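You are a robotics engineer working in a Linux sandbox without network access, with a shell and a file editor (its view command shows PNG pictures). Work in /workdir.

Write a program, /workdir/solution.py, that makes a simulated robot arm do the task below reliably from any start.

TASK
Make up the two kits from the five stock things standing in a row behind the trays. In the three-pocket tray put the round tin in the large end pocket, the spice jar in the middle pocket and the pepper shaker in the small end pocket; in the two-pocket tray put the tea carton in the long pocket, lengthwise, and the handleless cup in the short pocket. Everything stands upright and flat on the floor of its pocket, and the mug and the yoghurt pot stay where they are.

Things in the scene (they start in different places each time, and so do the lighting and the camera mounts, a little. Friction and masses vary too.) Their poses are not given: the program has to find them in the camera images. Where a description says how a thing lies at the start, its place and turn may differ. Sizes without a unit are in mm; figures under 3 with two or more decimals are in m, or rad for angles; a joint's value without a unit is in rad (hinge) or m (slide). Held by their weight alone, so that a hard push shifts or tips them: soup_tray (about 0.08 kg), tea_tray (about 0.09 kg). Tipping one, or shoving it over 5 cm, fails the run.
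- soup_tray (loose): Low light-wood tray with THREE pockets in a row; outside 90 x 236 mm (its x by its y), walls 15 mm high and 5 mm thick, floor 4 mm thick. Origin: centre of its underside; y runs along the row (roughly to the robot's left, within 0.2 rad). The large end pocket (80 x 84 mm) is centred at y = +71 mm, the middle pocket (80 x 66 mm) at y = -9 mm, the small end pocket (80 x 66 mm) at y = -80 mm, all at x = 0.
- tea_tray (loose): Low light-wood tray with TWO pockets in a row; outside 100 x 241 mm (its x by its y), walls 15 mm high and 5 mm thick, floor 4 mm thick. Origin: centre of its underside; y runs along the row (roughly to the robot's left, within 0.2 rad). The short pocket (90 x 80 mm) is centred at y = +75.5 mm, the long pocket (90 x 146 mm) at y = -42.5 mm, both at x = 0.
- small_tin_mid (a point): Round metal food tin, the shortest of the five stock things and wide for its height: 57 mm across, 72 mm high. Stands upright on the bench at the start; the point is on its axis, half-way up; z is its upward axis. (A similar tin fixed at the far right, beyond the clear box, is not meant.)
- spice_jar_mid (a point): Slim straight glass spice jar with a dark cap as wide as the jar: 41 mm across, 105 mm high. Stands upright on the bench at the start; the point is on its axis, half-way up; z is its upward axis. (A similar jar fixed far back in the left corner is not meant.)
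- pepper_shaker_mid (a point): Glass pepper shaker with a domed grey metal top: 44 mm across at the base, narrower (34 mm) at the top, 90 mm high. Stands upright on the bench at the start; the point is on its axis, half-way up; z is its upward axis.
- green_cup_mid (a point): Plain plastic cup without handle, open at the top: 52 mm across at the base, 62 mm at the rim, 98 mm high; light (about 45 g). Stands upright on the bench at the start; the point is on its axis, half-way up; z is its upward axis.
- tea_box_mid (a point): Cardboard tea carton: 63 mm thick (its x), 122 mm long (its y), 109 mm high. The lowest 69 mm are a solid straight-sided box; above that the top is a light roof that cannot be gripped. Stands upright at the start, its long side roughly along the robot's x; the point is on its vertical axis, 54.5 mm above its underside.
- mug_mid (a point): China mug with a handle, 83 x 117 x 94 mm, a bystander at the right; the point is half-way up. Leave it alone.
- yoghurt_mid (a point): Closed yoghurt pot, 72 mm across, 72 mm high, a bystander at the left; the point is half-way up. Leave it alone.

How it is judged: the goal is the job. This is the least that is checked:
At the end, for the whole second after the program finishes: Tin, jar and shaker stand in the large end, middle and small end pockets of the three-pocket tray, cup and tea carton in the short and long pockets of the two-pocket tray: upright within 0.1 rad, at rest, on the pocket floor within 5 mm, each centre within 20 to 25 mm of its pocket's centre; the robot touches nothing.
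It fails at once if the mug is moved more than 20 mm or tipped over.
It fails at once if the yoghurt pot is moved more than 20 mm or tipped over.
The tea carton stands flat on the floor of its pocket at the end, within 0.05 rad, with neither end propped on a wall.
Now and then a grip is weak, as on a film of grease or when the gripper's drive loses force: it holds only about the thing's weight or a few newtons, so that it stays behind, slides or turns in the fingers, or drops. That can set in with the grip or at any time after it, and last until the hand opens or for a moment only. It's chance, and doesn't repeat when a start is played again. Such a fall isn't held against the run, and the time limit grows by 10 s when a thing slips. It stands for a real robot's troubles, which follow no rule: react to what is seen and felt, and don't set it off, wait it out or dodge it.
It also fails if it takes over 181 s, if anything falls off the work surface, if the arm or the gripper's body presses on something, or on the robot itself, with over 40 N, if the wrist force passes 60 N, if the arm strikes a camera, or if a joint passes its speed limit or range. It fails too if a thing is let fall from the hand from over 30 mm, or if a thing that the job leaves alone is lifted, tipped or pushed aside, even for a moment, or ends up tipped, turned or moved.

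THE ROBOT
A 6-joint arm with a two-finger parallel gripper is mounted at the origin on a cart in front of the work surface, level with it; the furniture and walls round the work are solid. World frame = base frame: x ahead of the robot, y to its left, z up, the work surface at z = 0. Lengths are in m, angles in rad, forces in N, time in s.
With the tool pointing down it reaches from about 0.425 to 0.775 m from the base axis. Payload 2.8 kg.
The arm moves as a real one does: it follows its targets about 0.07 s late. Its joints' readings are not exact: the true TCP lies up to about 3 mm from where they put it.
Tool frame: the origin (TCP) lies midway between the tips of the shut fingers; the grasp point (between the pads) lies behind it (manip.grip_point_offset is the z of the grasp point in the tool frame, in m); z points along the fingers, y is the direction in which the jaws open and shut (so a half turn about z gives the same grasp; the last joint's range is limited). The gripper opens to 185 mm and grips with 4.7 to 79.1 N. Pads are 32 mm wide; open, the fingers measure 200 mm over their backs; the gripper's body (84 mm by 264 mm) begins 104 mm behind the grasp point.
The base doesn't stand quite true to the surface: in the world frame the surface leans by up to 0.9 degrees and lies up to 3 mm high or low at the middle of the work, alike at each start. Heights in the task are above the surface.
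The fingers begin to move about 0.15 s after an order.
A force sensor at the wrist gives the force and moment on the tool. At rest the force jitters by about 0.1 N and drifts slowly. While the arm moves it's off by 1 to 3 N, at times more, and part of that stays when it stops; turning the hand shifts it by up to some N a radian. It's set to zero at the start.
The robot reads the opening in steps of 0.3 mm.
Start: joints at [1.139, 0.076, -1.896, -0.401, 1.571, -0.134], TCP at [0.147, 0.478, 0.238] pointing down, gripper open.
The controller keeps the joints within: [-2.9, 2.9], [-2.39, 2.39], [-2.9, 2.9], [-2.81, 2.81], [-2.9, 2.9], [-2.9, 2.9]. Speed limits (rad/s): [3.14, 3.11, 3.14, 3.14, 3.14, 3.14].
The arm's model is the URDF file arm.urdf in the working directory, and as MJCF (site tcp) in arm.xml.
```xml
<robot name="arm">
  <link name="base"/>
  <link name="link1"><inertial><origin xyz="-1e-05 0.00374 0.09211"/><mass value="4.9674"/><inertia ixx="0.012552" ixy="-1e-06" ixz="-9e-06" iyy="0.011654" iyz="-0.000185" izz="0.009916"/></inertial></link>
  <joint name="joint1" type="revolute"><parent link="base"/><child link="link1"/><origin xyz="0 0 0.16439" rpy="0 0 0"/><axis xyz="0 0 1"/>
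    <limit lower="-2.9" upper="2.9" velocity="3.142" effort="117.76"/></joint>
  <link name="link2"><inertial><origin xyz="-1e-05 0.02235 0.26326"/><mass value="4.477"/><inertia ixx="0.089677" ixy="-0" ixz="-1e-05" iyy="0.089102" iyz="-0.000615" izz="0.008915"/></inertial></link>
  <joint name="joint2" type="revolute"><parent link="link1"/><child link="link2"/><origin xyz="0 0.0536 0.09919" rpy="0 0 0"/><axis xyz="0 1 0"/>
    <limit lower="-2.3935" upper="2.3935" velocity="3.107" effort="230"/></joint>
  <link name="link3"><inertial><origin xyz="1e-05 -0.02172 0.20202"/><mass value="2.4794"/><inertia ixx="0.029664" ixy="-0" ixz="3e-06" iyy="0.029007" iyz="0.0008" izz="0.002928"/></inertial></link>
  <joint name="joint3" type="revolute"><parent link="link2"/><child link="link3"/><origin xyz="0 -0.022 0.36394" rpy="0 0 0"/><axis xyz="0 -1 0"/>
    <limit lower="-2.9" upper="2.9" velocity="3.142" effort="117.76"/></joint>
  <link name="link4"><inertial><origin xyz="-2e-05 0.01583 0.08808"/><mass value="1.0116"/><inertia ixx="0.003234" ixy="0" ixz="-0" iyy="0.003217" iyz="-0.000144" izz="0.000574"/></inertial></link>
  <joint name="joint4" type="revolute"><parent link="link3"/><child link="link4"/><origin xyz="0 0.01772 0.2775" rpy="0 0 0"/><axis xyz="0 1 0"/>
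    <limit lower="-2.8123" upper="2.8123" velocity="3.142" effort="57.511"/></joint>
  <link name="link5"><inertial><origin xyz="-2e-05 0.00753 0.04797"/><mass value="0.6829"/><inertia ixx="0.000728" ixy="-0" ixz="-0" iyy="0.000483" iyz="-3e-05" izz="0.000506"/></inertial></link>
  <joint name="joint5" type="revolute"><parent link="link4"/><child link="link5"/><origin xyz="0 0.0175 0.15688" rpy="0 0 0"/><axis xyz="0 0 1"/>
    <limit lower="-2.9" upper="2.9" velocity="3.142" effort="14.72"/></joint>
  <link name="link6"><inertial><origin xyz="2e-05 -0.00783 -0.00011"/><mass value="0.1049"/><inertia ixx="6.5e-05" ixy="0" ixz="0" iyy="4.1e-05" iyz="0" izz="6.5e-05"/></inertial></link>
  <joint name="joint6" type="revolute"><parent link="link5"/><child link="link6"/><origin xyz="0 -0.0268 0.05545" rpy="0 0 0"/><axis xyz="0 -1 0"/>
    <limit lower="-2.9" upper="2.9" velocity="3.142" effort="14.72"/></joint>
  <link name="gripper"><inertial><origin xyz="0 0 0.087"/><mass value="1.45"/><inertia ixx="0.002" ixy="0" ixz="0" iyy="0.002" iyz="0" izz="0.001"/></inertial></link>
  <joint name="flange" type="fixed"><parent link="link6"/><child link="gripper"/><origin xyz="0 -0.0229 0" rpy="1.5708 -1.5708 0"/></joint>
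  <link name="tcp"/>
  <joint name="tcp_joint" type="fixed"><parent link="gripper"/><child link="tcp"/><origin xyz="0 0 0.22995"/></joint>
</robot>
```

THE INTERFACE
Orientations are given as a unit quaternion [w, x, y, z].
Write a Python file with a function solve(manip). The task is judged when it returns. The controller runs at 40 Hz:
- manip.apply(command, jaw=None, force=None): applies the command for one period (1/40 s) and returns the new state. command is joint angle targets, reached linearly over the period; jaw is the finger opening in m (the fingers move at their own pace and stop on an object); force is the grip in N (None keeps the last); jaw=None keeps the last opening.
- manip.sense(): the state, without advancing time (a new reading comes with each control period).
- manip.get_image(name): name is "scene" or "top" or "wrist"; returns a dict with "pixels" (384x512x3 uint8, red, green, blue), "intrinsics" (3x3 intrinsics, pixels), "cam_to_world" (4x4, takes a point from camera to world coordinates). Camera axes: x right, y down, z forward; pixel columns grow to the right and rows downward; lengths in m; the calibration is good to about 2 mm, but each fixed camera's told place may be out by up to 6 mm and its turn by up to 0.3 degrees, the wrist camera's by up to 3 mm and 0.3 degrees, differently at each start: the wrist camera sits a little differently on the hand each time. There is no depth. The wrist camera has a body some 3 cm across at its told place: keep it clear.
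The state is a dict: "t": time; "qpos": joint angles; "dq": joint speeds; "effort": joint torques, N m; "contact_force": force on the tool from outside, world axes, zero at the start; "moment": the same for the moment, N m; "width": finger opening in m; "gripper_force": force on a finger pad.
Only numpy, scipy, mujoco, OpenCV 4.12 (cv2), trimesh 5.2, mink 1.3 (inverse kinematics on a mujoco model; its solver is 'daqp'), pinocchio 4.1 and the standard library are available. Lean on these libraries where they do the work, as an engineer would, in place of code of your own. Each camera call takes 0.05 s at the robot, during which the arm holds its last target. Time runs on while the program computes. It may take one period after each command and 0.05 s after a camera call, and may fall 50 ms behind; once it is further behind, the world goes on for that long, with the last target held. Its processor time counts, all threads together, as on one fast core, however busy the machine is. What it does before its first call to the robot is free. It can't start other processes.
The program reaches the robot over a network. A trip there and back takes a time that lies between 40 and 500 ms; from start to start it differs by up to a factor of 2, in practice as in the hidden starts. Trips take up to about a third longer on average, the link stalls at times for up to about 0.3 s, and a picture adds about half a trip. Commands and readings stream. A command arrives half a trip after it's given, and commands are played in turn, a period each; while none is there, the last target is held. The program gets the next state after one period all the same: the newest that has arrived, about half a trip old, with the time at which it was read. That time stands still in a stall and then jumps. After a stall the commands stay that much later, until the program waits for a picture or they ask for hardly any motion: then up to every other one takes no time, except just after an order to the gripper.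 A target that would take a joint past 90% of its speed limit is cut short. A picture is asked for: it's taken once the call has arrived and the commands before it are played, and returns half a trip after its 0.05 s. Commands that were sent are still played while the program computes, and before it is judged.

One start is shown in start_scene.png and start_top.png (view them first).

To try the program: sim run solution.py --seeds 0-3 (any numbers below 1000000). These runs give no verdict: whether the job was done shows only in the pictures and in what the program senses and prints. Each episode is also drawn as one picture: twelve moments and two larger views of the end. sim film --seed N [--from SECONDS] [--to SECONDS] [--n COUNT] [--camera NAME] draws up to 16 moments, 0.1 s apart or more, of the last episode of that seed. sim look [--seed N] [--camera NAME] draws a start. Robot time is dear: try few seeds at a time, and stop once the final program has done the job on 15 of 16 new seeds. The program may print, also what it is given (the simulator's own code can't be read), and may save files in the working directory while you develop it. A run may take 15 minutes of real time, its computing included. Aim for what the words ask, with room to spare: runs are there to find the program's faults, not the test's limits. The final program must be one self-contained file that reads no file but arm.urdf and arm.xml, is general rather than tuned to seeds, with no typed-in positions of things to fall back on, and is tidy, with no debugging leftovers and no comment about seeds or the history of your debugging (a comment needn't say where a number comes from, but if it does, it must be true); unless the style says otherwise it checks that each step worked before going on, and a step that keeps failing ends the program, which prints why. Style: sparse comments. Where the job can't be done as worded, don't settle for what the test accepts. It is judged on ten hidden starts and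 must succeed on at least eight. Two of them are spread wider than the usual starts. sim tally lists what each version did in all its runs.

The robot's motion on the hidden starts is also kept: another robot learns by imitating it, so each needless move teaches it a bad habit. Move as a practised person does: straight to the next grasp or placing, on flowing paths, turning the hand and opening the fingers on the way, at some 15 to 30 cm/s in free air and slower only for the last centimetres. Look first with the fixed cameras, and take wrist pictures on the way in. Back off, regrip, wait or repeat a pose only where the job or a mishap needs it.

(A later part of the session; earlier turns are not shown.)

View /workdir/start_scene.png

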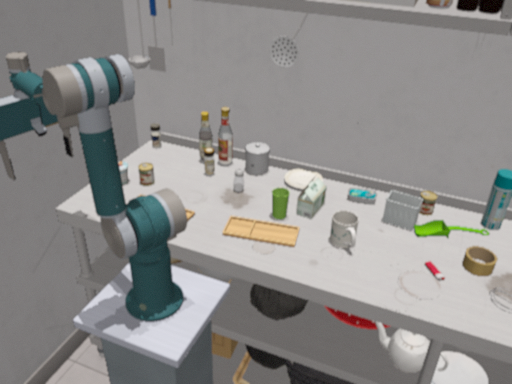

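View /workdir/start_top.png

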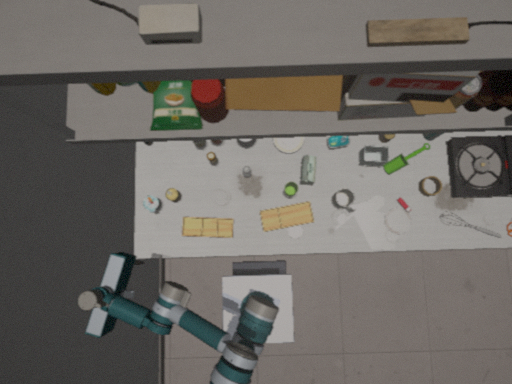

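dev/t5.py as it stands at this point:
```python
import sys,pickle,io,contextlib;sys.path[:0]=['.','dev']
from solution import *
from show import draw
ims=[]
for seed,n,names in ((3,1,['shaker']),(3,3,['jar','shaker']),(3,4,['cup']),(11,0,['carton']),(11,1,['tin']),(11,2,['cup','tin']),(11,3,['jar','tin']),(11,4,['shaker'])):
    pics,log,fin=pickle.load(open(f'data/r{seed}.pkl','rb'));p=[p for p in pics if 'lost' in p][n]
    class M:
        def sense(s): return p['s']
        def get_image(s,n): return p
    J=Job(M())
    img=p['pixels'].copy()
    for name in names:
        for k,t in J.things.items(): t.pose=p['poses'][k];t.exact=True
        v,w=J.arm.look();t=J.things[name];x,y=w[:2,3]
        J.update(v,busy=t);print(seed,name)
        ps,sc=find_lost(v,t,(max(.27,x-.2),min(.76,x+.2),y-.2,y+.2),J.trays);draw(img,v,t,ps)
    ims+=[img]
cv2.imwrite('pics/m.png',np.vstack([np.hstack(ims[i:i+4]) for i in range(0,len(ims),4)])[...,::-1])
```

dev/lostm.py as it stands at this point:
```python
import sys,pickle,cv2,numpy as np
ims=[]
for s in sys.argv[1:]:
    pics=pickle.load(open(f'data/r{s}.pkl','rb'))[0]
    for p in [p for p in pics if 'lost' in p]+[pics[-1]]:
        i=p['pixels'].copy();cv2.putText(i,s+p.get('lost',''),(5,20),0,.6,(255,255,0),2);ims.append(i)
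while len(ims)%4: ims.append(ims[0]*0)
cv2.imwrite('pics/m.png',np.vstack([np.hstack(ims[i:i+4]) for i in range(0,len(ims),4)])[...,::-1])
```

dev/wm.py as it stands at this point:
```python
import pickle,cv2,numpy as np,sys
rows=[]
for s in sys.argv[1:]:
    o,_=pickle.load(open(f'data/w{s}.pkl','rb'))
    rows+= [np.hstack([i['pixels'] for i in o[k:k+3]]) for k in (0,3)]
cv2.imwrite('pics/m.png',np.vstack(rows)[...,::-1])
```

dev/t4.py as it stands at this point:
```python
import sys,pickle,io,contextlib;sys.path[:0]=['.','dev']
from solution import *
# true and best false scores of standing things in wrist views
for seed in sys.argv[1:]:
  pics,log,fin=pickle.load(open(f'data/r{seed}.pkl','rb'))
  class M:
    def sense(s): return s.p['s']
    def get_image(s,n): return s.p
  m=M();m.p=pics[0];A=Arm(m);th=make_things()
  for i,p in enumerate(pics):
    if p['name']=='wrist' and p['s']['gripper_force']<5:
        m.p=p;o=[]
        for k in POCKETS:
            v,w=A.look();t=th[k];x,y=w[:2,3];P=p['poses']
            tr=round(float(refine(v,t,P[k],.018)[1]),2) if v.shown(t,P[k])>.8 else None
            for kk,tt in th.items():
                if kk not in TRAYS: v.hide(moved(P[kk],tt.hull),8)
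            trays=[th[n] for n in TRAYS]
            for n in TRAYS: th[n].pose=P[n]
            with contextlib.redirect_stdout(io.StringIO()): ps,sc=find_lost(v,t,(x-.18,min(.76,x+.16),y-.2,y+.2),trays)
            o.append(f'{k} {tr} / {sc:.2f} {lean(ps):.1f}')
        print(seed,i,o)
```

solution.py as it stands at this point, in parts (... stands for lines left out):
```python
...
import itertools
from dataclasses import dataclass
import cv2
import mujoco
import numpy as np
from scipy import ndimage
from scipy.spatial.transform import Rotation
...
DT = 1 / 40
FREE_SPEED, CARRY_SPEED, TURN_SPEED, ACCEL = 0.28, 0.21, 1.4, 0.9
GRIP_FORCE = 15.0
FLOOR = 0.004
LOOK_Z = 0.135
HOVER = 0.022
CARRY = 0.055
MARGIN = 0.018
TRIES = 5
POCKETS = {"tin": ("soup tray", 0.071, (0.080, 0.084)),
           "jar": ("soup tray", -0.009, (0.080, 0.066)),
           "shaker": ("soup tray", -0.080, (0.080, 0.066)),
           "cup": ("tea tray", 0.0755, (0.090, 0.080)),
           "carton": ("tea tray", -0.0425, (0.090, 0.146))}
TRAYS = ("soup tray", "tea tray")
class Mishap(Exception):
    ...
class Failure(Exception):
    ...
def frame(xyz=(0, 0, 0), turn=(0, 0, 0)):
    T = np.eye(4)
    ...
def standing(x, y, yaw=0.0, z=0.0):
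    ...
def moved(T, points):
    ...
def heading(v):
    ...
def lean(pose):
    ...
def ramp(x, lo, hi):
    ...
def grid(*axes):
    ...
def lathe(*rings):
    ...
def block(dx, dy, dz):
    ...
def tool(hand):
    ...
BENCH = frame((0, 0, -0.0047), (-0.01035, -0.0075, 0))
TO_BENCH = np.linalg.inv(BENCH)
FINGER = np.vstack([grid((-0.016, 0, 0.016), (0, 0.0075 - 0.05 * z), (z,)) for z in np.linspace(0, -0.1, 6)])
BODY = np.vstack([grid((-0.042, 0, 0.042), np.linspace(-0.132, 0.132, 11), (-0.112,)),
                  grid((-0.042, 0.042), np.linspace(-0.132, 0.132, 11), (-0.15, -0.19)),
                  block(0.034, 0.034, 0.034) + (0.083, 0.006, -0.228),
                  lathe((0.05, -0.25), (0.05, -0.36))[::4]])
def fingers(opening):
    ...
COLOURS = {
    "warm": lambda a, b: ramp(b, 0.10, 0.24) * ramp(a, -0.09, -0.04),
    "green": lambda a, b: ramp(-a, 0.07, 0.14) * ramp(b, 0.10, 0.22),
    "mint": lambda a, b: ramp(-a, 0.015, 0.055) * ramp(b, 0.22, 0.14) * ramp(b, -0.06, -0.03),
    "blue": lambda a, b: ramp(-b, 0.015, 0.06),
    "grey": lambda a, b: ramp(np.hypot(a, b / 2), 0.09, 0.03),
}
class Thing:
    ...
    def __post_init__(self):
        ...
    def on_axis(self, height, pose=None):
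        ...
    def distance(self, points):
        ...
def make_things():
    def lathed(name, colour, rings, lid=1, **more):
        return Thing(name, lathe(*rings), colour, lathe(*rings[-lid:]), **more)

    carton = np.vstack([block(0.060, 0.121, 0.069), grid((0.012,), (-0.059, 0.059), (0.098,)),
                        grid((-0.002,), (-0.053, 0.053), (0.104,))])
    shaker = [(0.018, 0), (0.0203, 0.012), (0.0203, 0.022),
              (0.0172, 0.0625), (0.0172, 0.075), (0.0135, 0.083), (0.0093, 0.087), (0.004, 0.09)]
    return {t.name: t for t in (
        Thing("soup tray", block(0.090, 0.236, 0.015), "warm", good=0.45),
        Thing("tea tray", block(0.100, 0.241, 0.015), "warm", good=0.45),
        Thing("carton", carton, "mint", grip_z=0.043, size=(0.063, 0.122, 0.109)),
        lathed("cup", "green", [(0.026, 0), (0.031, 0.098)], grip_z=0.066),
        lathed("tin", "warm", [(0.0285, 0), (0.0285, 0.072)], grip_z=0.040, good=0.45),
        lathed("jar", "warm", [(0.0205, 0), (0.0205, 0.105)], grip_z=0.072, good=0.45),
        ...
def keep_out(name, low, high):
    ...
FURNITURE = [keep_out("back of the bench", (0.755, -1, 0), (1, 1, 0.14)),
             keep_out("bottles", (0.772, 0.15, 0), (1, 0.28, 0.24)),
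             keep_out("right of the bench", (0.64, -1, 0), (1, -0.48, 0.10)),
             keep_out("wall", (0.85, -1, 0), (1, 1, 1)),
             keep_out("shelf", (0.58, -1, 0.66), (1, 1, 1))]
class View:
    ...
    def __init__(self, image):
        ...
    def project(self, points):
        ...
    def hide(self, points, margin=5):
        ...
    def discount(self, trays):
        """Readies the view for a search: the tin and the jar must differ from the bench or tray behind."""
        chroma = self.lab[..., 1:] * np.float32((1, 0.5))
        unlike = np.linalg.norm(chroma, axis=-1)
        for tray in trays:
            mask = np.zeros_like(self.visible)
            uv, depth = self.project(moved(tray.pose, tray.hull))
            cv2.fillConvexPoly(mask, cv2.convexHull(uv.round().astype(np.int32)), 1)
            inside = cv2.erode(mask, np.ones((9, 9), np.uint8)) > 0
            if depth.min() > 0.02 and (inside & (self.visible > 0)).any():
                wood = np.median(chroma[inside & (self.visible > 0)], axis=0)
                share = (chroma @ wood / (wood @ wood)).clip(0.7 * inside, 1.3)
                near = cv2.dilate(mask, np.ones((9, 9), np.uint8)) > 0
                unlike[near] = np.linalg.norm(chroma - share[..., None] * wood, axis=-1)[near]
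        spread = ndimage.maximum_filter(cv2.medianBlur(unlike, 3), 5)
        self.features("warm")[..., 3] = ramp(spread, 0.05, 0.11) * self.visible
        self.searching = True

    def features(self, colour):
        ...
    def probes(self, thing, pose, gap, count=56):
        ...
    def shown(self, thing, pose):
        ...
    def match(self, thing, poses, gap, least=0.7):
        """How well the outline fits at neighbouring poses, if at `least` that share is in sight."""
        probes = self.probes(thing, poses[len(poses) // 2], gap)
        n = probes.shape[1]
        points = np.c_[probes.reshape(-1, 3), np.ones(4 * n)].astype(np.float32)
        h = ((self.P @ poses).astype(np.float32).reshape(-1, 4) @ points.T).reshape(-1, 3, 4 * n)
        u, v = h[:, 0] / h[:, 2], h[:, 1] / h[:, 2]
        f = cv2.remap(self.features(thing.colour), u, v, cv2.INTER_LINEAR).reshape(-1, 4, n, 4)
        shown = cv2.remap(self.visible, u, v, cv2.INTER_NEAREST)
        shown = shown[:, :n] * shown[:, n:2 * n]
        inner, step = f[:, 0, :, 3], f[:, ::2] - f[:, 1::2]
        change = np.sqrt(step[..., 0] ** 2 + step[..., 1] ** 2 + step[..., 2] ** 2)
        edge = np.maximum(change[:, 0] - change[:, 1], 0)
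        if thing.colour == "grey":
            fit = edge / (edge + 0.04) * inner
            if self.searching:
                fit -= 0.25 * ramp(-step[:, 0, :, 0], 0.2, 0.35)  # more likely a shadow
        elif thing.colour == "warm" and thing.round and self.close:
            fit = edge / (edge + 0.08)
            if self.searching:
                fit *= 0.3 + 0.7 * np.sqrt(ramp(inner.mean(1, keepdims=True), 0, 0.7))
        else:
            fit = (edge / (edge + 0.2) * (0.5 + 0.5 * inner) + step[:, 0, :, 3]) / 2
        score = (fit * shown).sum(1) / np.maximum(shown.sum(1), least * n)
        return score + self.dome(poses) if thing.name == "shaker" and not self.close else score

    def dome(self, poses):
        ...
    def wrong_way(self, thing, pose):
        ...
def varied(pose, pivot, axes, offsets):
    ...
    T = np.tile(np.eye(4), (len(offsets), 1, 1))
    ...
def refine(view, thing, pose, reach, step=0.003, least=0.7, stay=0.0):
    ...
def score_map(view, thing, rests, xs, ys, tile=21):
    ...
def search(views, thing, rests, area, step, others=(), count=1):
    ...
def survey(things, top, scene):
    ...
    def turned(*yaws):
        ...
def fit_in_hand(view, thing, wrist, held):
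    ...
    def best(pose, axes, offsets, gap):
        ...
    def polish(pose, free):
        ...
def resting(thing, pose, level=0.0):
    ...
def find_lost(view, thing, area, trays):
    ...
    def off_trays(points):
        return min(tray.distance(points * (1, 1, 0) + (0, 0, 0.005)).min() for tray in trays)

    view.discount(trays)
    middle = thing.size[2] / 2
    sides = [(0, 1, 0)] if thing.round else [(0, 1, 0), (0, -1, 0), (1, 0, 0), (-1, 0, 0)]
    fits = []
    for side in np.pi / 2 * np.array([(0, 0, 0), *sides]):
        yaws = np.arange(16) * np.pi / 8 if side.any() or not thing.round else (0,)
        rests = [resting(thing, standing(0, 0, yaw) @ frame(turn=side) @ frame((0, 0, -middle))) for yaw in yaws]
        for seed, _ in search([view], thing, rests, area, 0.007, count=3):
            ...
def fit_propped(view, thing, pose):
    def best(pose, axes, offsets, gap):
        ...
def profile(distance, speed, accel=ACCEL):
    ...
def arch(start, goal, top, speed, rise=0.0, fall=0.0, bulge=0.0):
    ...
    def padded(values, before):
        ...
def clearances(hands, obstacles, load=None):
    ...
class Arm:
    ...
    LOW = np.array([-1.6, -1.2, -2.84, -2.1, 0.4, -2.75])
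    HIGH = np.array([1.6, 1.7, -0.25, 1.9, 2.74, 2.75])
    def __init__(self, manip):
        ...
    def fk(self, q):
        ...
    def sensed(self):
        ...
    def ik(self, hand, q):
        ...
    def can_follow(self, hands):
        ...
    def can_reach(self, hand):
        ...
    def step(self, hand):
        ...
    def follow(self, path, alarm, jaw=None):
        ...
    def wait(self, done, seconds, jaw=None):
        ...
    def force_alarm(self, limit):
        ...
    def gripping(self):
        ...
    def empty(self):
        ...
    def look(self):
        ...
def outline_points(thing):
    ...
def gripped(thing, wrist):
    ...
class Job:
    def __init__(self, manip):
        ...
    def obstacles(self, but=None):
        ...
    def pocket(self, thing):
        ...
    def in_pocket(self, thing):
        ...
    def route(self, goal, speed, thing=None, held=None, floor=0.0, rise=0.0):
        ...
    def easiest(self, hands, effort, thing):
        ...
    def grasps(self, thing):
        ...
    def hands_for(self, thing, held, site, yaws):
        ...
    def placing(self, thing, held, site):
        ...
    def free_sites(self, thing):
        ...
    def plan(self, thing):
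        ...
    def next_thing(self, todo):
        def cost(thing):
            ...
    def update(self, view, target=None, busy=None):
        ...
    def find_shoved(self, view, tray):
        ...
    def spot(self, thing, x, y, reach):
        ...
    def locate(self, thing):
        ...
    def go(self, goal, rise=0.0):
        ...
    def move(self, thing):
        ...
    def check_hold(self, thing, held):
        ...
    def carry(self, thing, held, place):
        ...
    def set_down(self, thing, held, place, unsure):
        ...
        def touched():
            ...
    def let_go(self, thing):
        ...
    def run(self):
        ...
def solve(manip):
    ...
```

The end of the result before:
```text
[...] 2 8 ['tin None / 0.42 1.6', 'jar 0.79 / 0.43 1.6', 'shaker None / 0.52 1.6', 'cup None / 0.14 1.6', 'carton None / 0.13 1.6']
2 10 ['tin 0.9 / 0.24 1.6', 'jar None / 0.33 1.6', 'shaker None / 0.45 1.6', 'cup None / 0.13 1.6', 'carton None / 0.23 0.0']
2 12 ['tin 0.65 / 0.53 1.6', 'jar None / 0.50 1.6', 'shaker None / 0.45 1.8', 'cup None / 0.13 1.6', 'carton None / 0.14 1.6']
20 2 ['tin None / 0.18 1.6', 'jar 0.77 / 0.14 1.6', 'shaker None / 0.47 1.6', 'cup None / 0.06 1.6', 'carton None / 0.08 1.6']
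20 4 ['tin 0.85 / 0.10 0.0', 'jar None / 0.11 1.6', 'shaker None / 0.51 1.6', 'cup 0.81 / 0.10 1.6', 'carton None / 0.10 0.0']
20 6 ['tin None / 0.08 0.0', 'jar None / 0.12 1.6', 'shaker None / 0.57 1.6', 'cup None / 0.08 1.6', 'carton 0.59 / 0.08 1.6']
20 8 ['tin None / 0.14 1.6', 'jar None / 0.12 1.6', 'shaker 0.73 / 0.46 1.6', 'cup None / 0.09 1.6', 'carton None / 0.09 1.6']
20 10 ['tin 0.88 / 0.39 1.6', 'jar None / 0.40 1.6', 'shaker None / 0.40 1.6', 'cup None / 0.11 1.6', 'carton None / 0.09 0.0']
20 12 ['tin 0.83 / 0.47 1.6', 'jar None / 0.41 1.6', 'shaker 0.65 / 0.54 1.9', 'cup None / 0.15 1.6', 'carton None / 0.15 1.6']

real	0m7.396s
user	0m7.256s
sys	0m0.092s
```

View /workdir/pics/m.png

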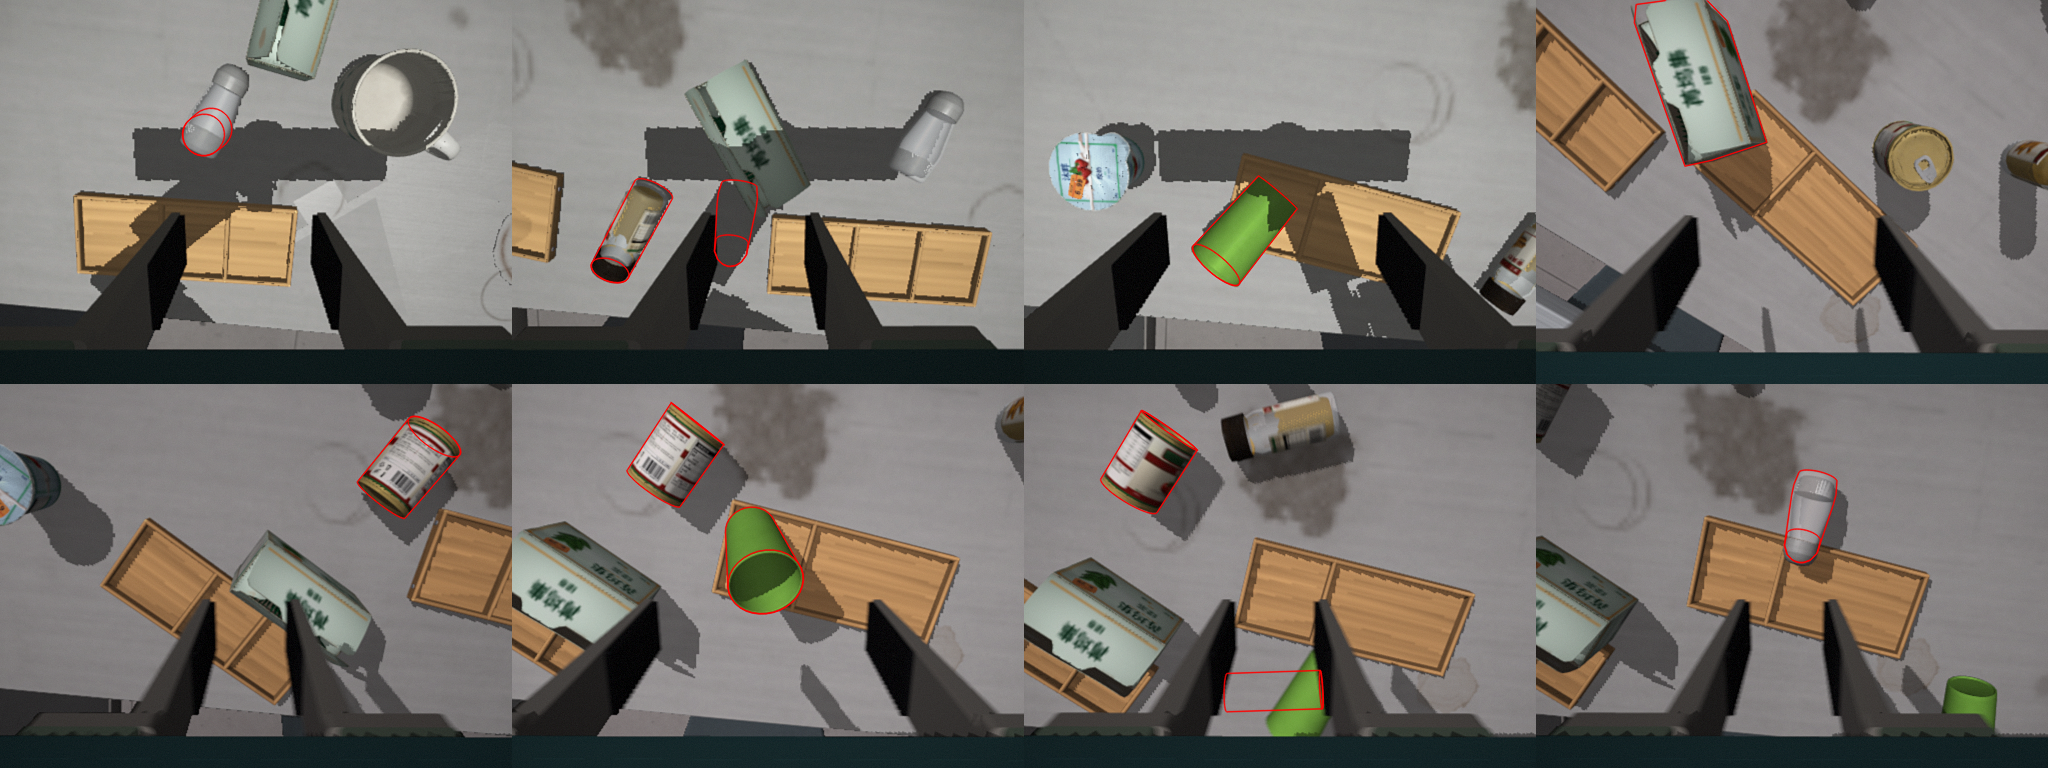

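```bash
cd /workdir; export OMP_NUM_THREADS=1; python - <<'E'
import pickle
from solution import *
rows=[]
L=lambda s,n:[p for p in pickle.load(open(f'data/r{s}.pkl','rb'))[0] if 'lost' in p][n]
R=lambda s,n:pickle.load(open(f'data/r{s}.pkl','rb'))[0][n]
for p in (L(3,1),L(3,3),L(11,4),R(2,4),R(20,8)):
    v=View(p);l=v.lab[...,0]
    b=cv2.GaussianBlur(v.lab[...,2],(0,0),2)
    gs=cv2.GaussianBlur(l,(0,0),1.0)
    g=np.hypot(cv2.Sobel(gs,-1,1,0),cv2.Sobel(gs,-1,0,1))/8
    e=cv2.medianBlur(np.clip(g*8000,0,255).astype('u1'),21)
    rows.append(np.hstack([p['pixels']]+[np.repeat(np.clip(x,0,255).astype('u1')[...,None],3,2) for x in(128+b*2000,g*6000,e*2.)])[:330])
cv2.imwrite('pics/m.png',np.vstack(rows)[...,::-1])
E
```

View /workdir/pics/m.png

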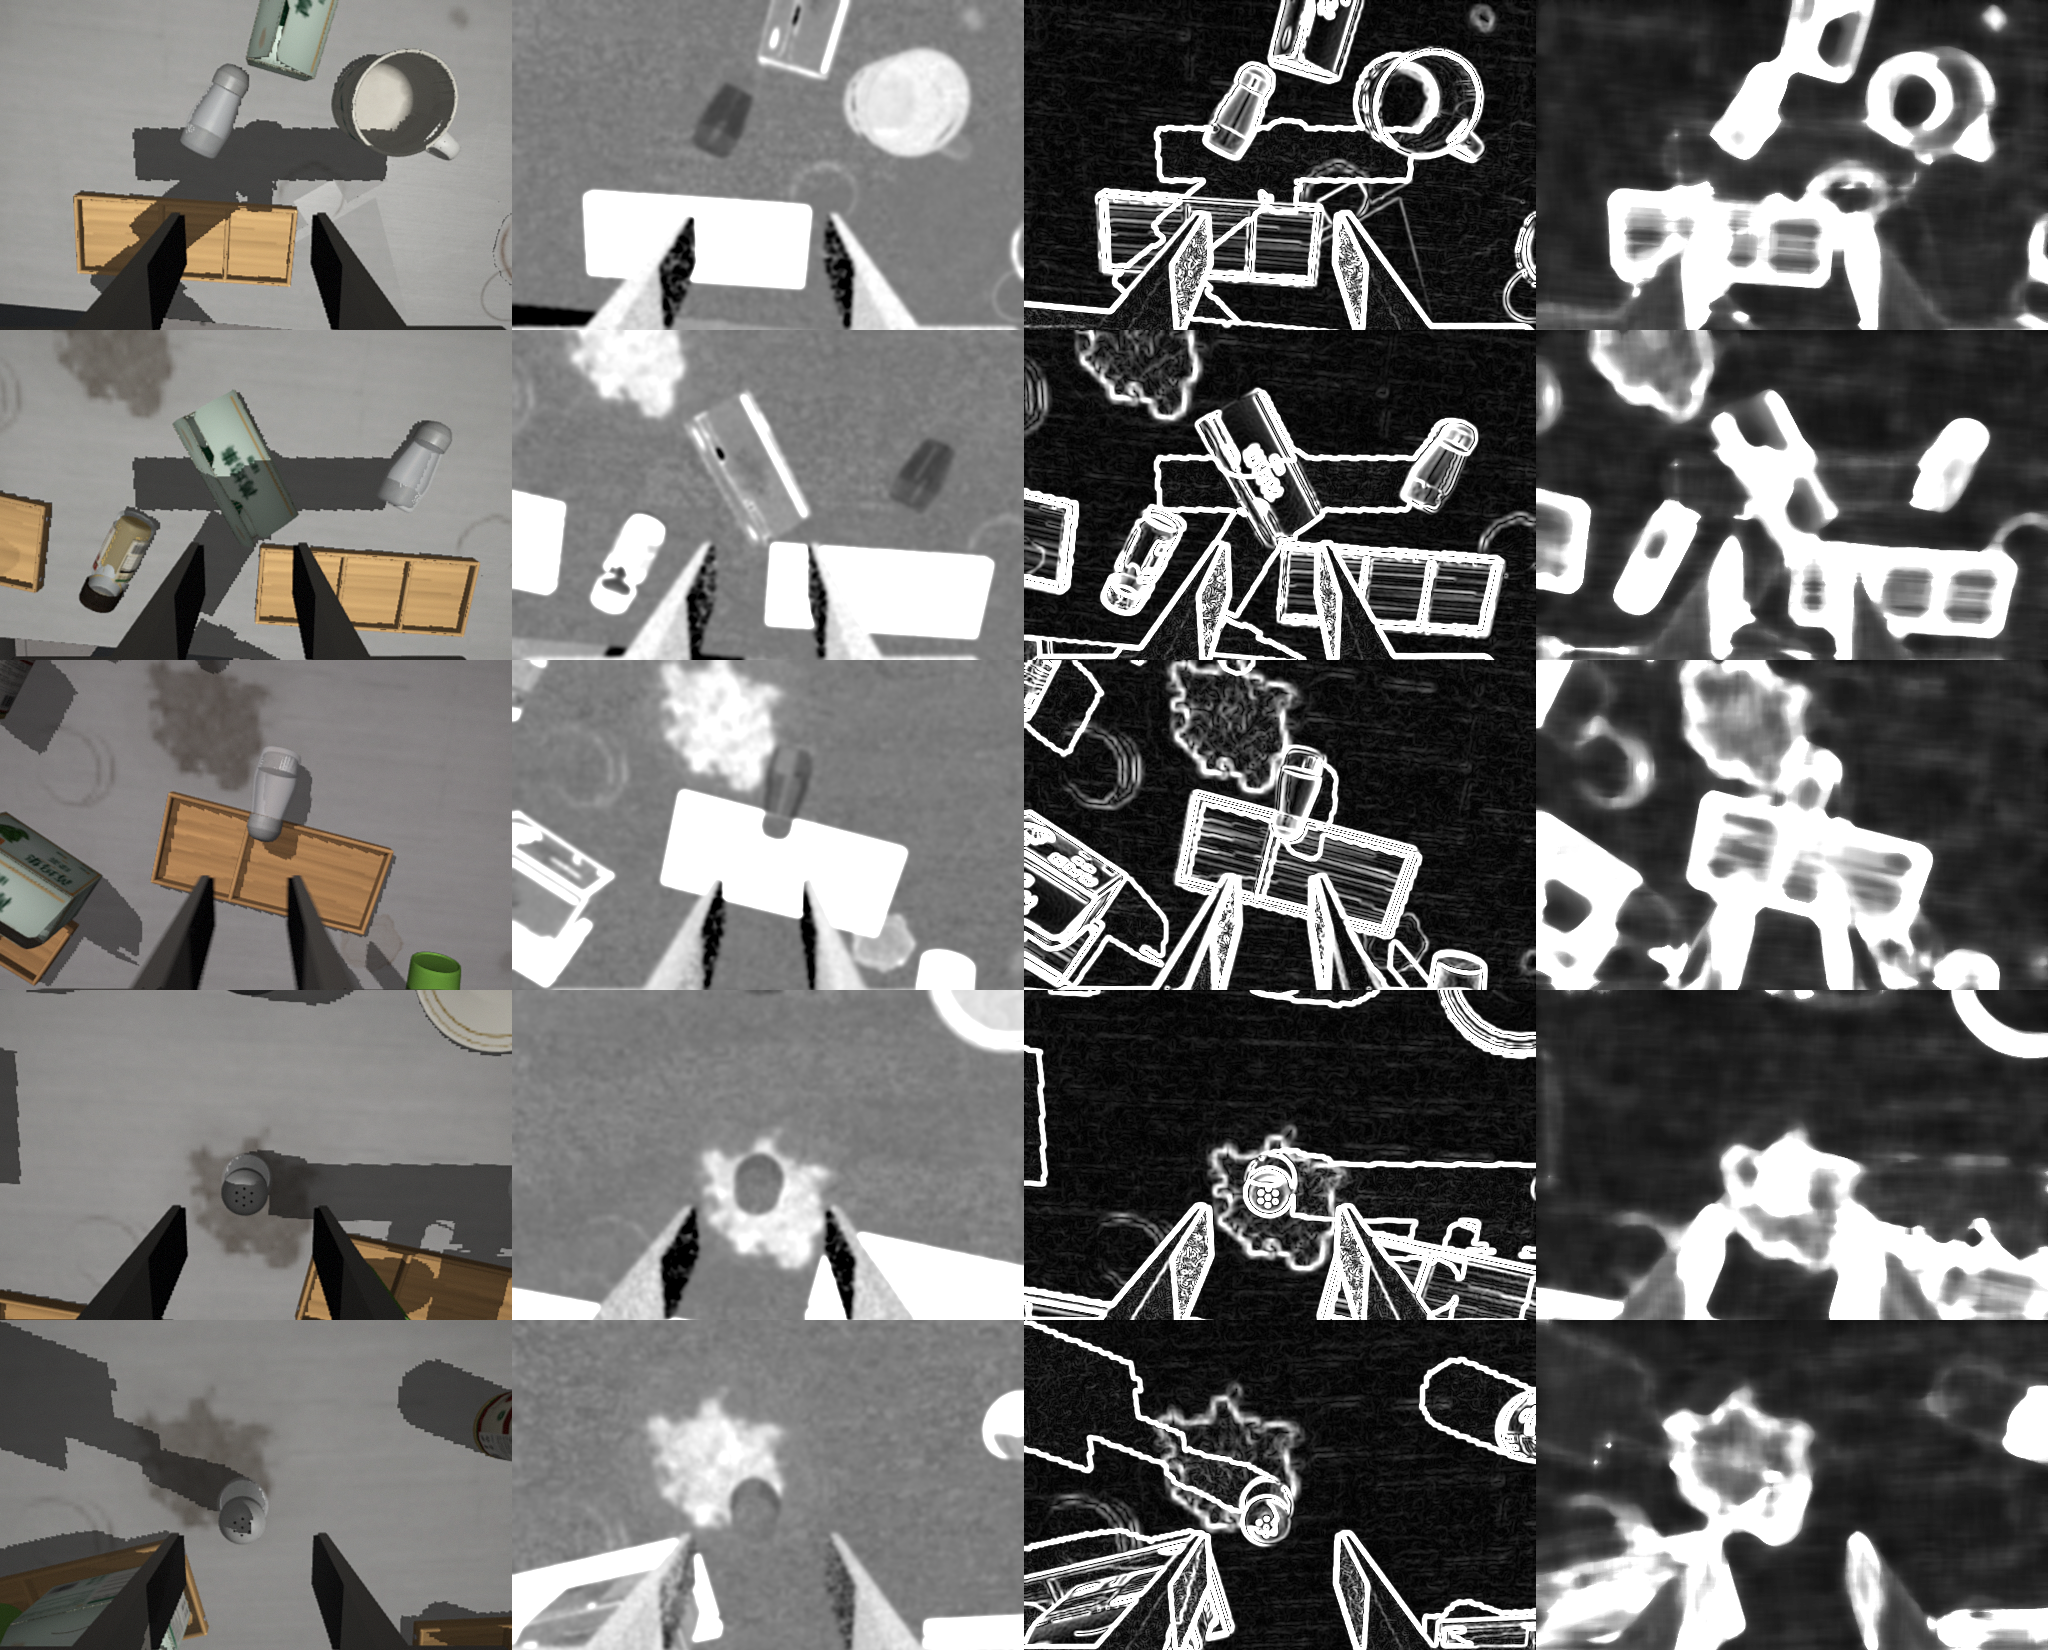

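```bash
cd /workdir; export OMP_NUM_THREADS=1; python - <<'E'
s=open('solution.py').read()
def rep(a,b):
    global s
    assert s.count(a)==1,(s.count(a),a)
    s=s.replace(a,b)
rep('''"""Readies the view for a search: the tin and the jar must differ from the bench or tray behind."""''','''"""Readies the view for a search, in which trays and shadows must not pass for things.

        Tin and jar differ in colour from what is behind; the shaker is bluish or finely shaded."""''')
rep('''        self.searching = True
''','''        light = cv2.GaussianBlur(self.lab[..., 0], (0, 0), 1)
        slope = np.hypot(cv2.Sobel(light, -1, 1, 0), cv2.Sobel(light, -1, 0, 1))
        shaded = ramp(cv2.medianBlur(cv2.convertScaleAbs(slope, alpha=1000), 21), 60, 120)
        _, a, b = cv2.split(cv2.GaussianBlur(self.lab, (0, 0), 1.5))
        glassy = np.maximum(ramp(-b, 0.008, 0.02), shaded * ramp(b, 0.03, 0.01)) * ramp(np.abs(a), 0.05, 0.03)
        self.features("grey")[..., 3] = ndimage.maximum_filter(glassy * self.visible, 5)
        self.searching = True
''')
a=s.index('        if thing.colour == "grey":');b=s.index('        else:\n            fit = (edge')
s=s[:a]+'''        if self.searching and thing.colour in ("grey", "warm"):
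            fit = (0.2 + 0.8 * edge / (edge + 0.06)) * (0.25 + 0.75 * ramp(inner.mean(1, keepdims=True), 0, 0.7))
        elif thing.colour == "grey":
            fit = edge / (edge + 0.04) * inner
        elif thing.colour == "warm" and thing.round and self.close:
            fit = edge / (edge + 0.08)
'''+s[b:]
rep("good=0.48","good=0.55")
rep("grip_z=0.040, good=0.45","grip_z=0.040, good=0.55")
rep("grip_z=0.072, good=0.45","grip_z=0.072, good=0.55")
rep("area, 0.007, count=3)","area, 0.006, count=3)")
open('solution.py','w').write(s)
s=open('dev/t4.py').read()
s=s.replace("            tr=round(float(refine(v,t,P[k],.018)[1]),2) if v.shown(t,P[k])>.8 else None\n","""            tr=None
            for n in TRAYS: th[n].pose=refine(v,th[n],P[n],.012,least=.3,stay=.02)[0] if v.shown(th[n],P[n])>.3 else P[n]
            if v.shown(t,P[k])>.8:
                v2=A.look()[0];c=P[k][:2,3]
                for kk,tt in th.items():
                    if kk not in TRAYS and kk!=k: v2.hide(moved(P[kk],tt.hull),5)
                with contextlib.redirect_stdout(io.StringIO()): ps,sc=find_lost(v2,t,(c[0]-.05,c[0]+.05,c[1]-.05,c[1]+.05),[th[n] for n in TRAYS])
                tr=f'[{sc:.2f} {lean(ps):.2f} {np.linalg.norm(ps[:2,3]-c)*1e3:.0f}]'
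""").replace("            for n in TRAYS: th[n].pose=P[n]\n","").replace("x-.18,","max(.27,x-.18),")
open('dev/t4.py','w').write(s)
E
python dev/t5.py | grep -v tray & python dev/t4.py 2 >a.txt & python dev/t4.py 20 > b.txt; wait; cat a.txt b.txt; rm a.txt b.txt
```

```text
3 shaker
    lost [(0.76, [0.493, -0.288, 0.02], [0.93, -0.36, 0.0]), (0.62, [0.383, -0.397, 0.02], [-1.0, 0.02, 0.0]), (0.6, [0.383, -0.397, 0.026], [-0.99, -0.0, -0.1])]
3 jar
    lost [(0.62, [0.36, 0.005, 0.021], [-0.9, 0.43, 0.0]), (0.58, [0.446, -0.11, 0.021], [-0.83, -0.55, 0.0]), (0.57, [0.478, -0.116, 0.052], [0.0, 0.0, 1.0])]
3 shaker
    lost [(0.76, [0.368, -0.0, 0.02], [-0.92, 0.4, 0.0]), (0.62, [0.374, -0.102, 0.02], [-1.0, 0.03, 0.0]), (0.62, [0.37, -0.0, 0.02], [0.86, -0.5, 0.0])]
3 cup
    lost [(0.85, [0.375, 0.311, 0.032], [-0.81, 0.57, 0.13]), (0.67, [0.375, 0.312, 0.035], [-0.83, 0.55, 0.0]), (0.47, [0.374, 0.314, 0.035], [0.88, -0.47, 0.0])]
11 carton
    lost [(0.52, [0.482, 0.083, 0.065], [0.02, 0.15, 0.99]), (0.51, [0.48, 0.082, 0.063], [-0.0, 0.14, 0.99]), (0.47, [0.483, 0.081, 0.054], [0.0, 0.0, 1.0])]
11 tin
    lost [(0.82, [0.534, 0.1, 0.029], [0.85, -0.53, 0.0]), (0.78, [0.405, 0.211, 0.029], [-0.49, -0.87, 0.0]), (0.76, [0.404, 0.211, 0.029], [0.49, 0.87, 0.0])]
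11 cup
    lost [(0.75, [0.457, 0.018, 0.055], [-0.29, -0.2, 0.94]), (0.52, [0.448, 0.012, 0.053], [0.0, 0.0, 1.0]), (0.37, [0.453, 0.018, 0.035], [-0.84, -0.54, 0.0])]
11 tin
    lost [(0.9, [0.536, 0.103, 0.029], [0.85, -0.53, 0.0]), (0.68, [0.536, 0.103, 0.029], [-0.85, 0.53, 0.0]), (0.5, [0.416, 0.22, 0.039], [0.96, -0.26, -0.08])]
11 jar
    lost [(0.78, [0.422, 0.181, 0.025], [0.53, 0.85, 0.0]), (0.69, [0.609, 0.031, 0.02], [-0.31, 0.95, 0.0]), (0.68, [0.334, 0.013, 0.021], [0.14, -0.99, 0.0])]
11 tin
    lost [(0.88, [0.564, 0.151, 0.029], [0.86, -0.51, 0.0]), (0.68, [0.564, 0.152, 0.029], [-0.86, 0.51, 0.0]), (0.63, [0.352, 0.0, 0.029], [0.24, -0.97, 0.0])]
11 shaker
    lost [(0.71, [0.505, -0.053, 0.02], [-0.99, 0.12, 0.0]), (0.66, [0.507, -0.053, 0.028], [-0.96, 0.13, -0.26]), (0.62, [0.512, -0.052, 0.02], [1.0, -0.09, 0.0])]
2 2 ['tin None / 0.15 0.0', 'jar None / 0.22 1.6', 'shaker [0.70 0.00 10] / 0.61 1.6', 'cup [0.66 0.00 5] / 0.08 1.6', 'carton [0.41 0.00 8] / 0.14 1.6']
2 4 ['tin None / 0.16 1.6', 'jar None / 0.23 1.6', 'shaker [0.81 0.00 2] / 0.60 1.6', 'cup None / 0.10 1.6', 'carton None / 0.11 0.0']
2 6 ['tin None / 0.28 0.0', 'jar None / 0.41 1.6', 'shaker None / 0.52 1.6', 'cup None / 0.12 1.6', 'carton [0.55 0.00 1] / 0.09 1.6']
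2 8 ['tin None / 0.46 1.6', 'jar [0.86 0.00 3] / 0.38 0.0', 'shaker None / 0.55 1.6', 'cup None / 0.12 1.6', 'carton None / 0.12 1.6']
2 10 ['tin [0.94 0.00 6] / 0.14 1.6', 'jar None / 0.26 1.6', 'shaker None / 0.61 1.6', 'cup None / 0.13 1.6', 'carton None / 0.23 0.0']
2 12 ['tin [0.75 0.17 40] / 0.44 1.6', 'jar None / 0.45 1.6', 'shaker None / 0.50 0.0', 'cup None / 0.17 1.6', 'carton None / 0.14 1.6']
20 2 ['tin None / 0.15 0.0', 'jar [0.84 0.00 6] / 0.15 0.0', 'shaker None / 0.62 1.6', 'cup None / 0.06 1.6', 'carton None / 0.07 1.6']
20 4 ['tin [0.91 0.00 1] / 0.12 0.0', 'jar None / 0.14 1.6', 'shaker None / 0.59 1.6', 'cup [0.81 0.00 1] / 0.10 1.6', 'carton None / 0.10 0.0']
20 6 ['tin None / 0.11 0.0', 'jar None / 0.14 1.6', 'shaker None / 0.63 1.6', 'cup None / 0.09 1.6', 'carton [0.59 0.00 4] / 0.06 1.6']
20 8 ['tin None / 0.12 1.6', 'jar None / 0.12 1.6', 'shaker [0.73 0.00 5] / 0.56 1.6', 'cup None / 0.09 1.6', 'carton None / 0.09 1.6']
20 10 ['tin [0.92 0.00 0] / 0.48 1.6', 'jar None / 0.49 1.6', 'shaker None / 0.58 1.6', 'cup None / 0.13 1.6', 'carton None / 0.08 0.0']
20 12 ['tin [0.66 0.00 5] / 0.36 1.6', 'jar None / 0.39 1.6', 'shaker [0.65 0.37 4] / 0.60 1.6', 'cup None / 0.15 1.6', 'carton None / 0.14 0.0']
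```

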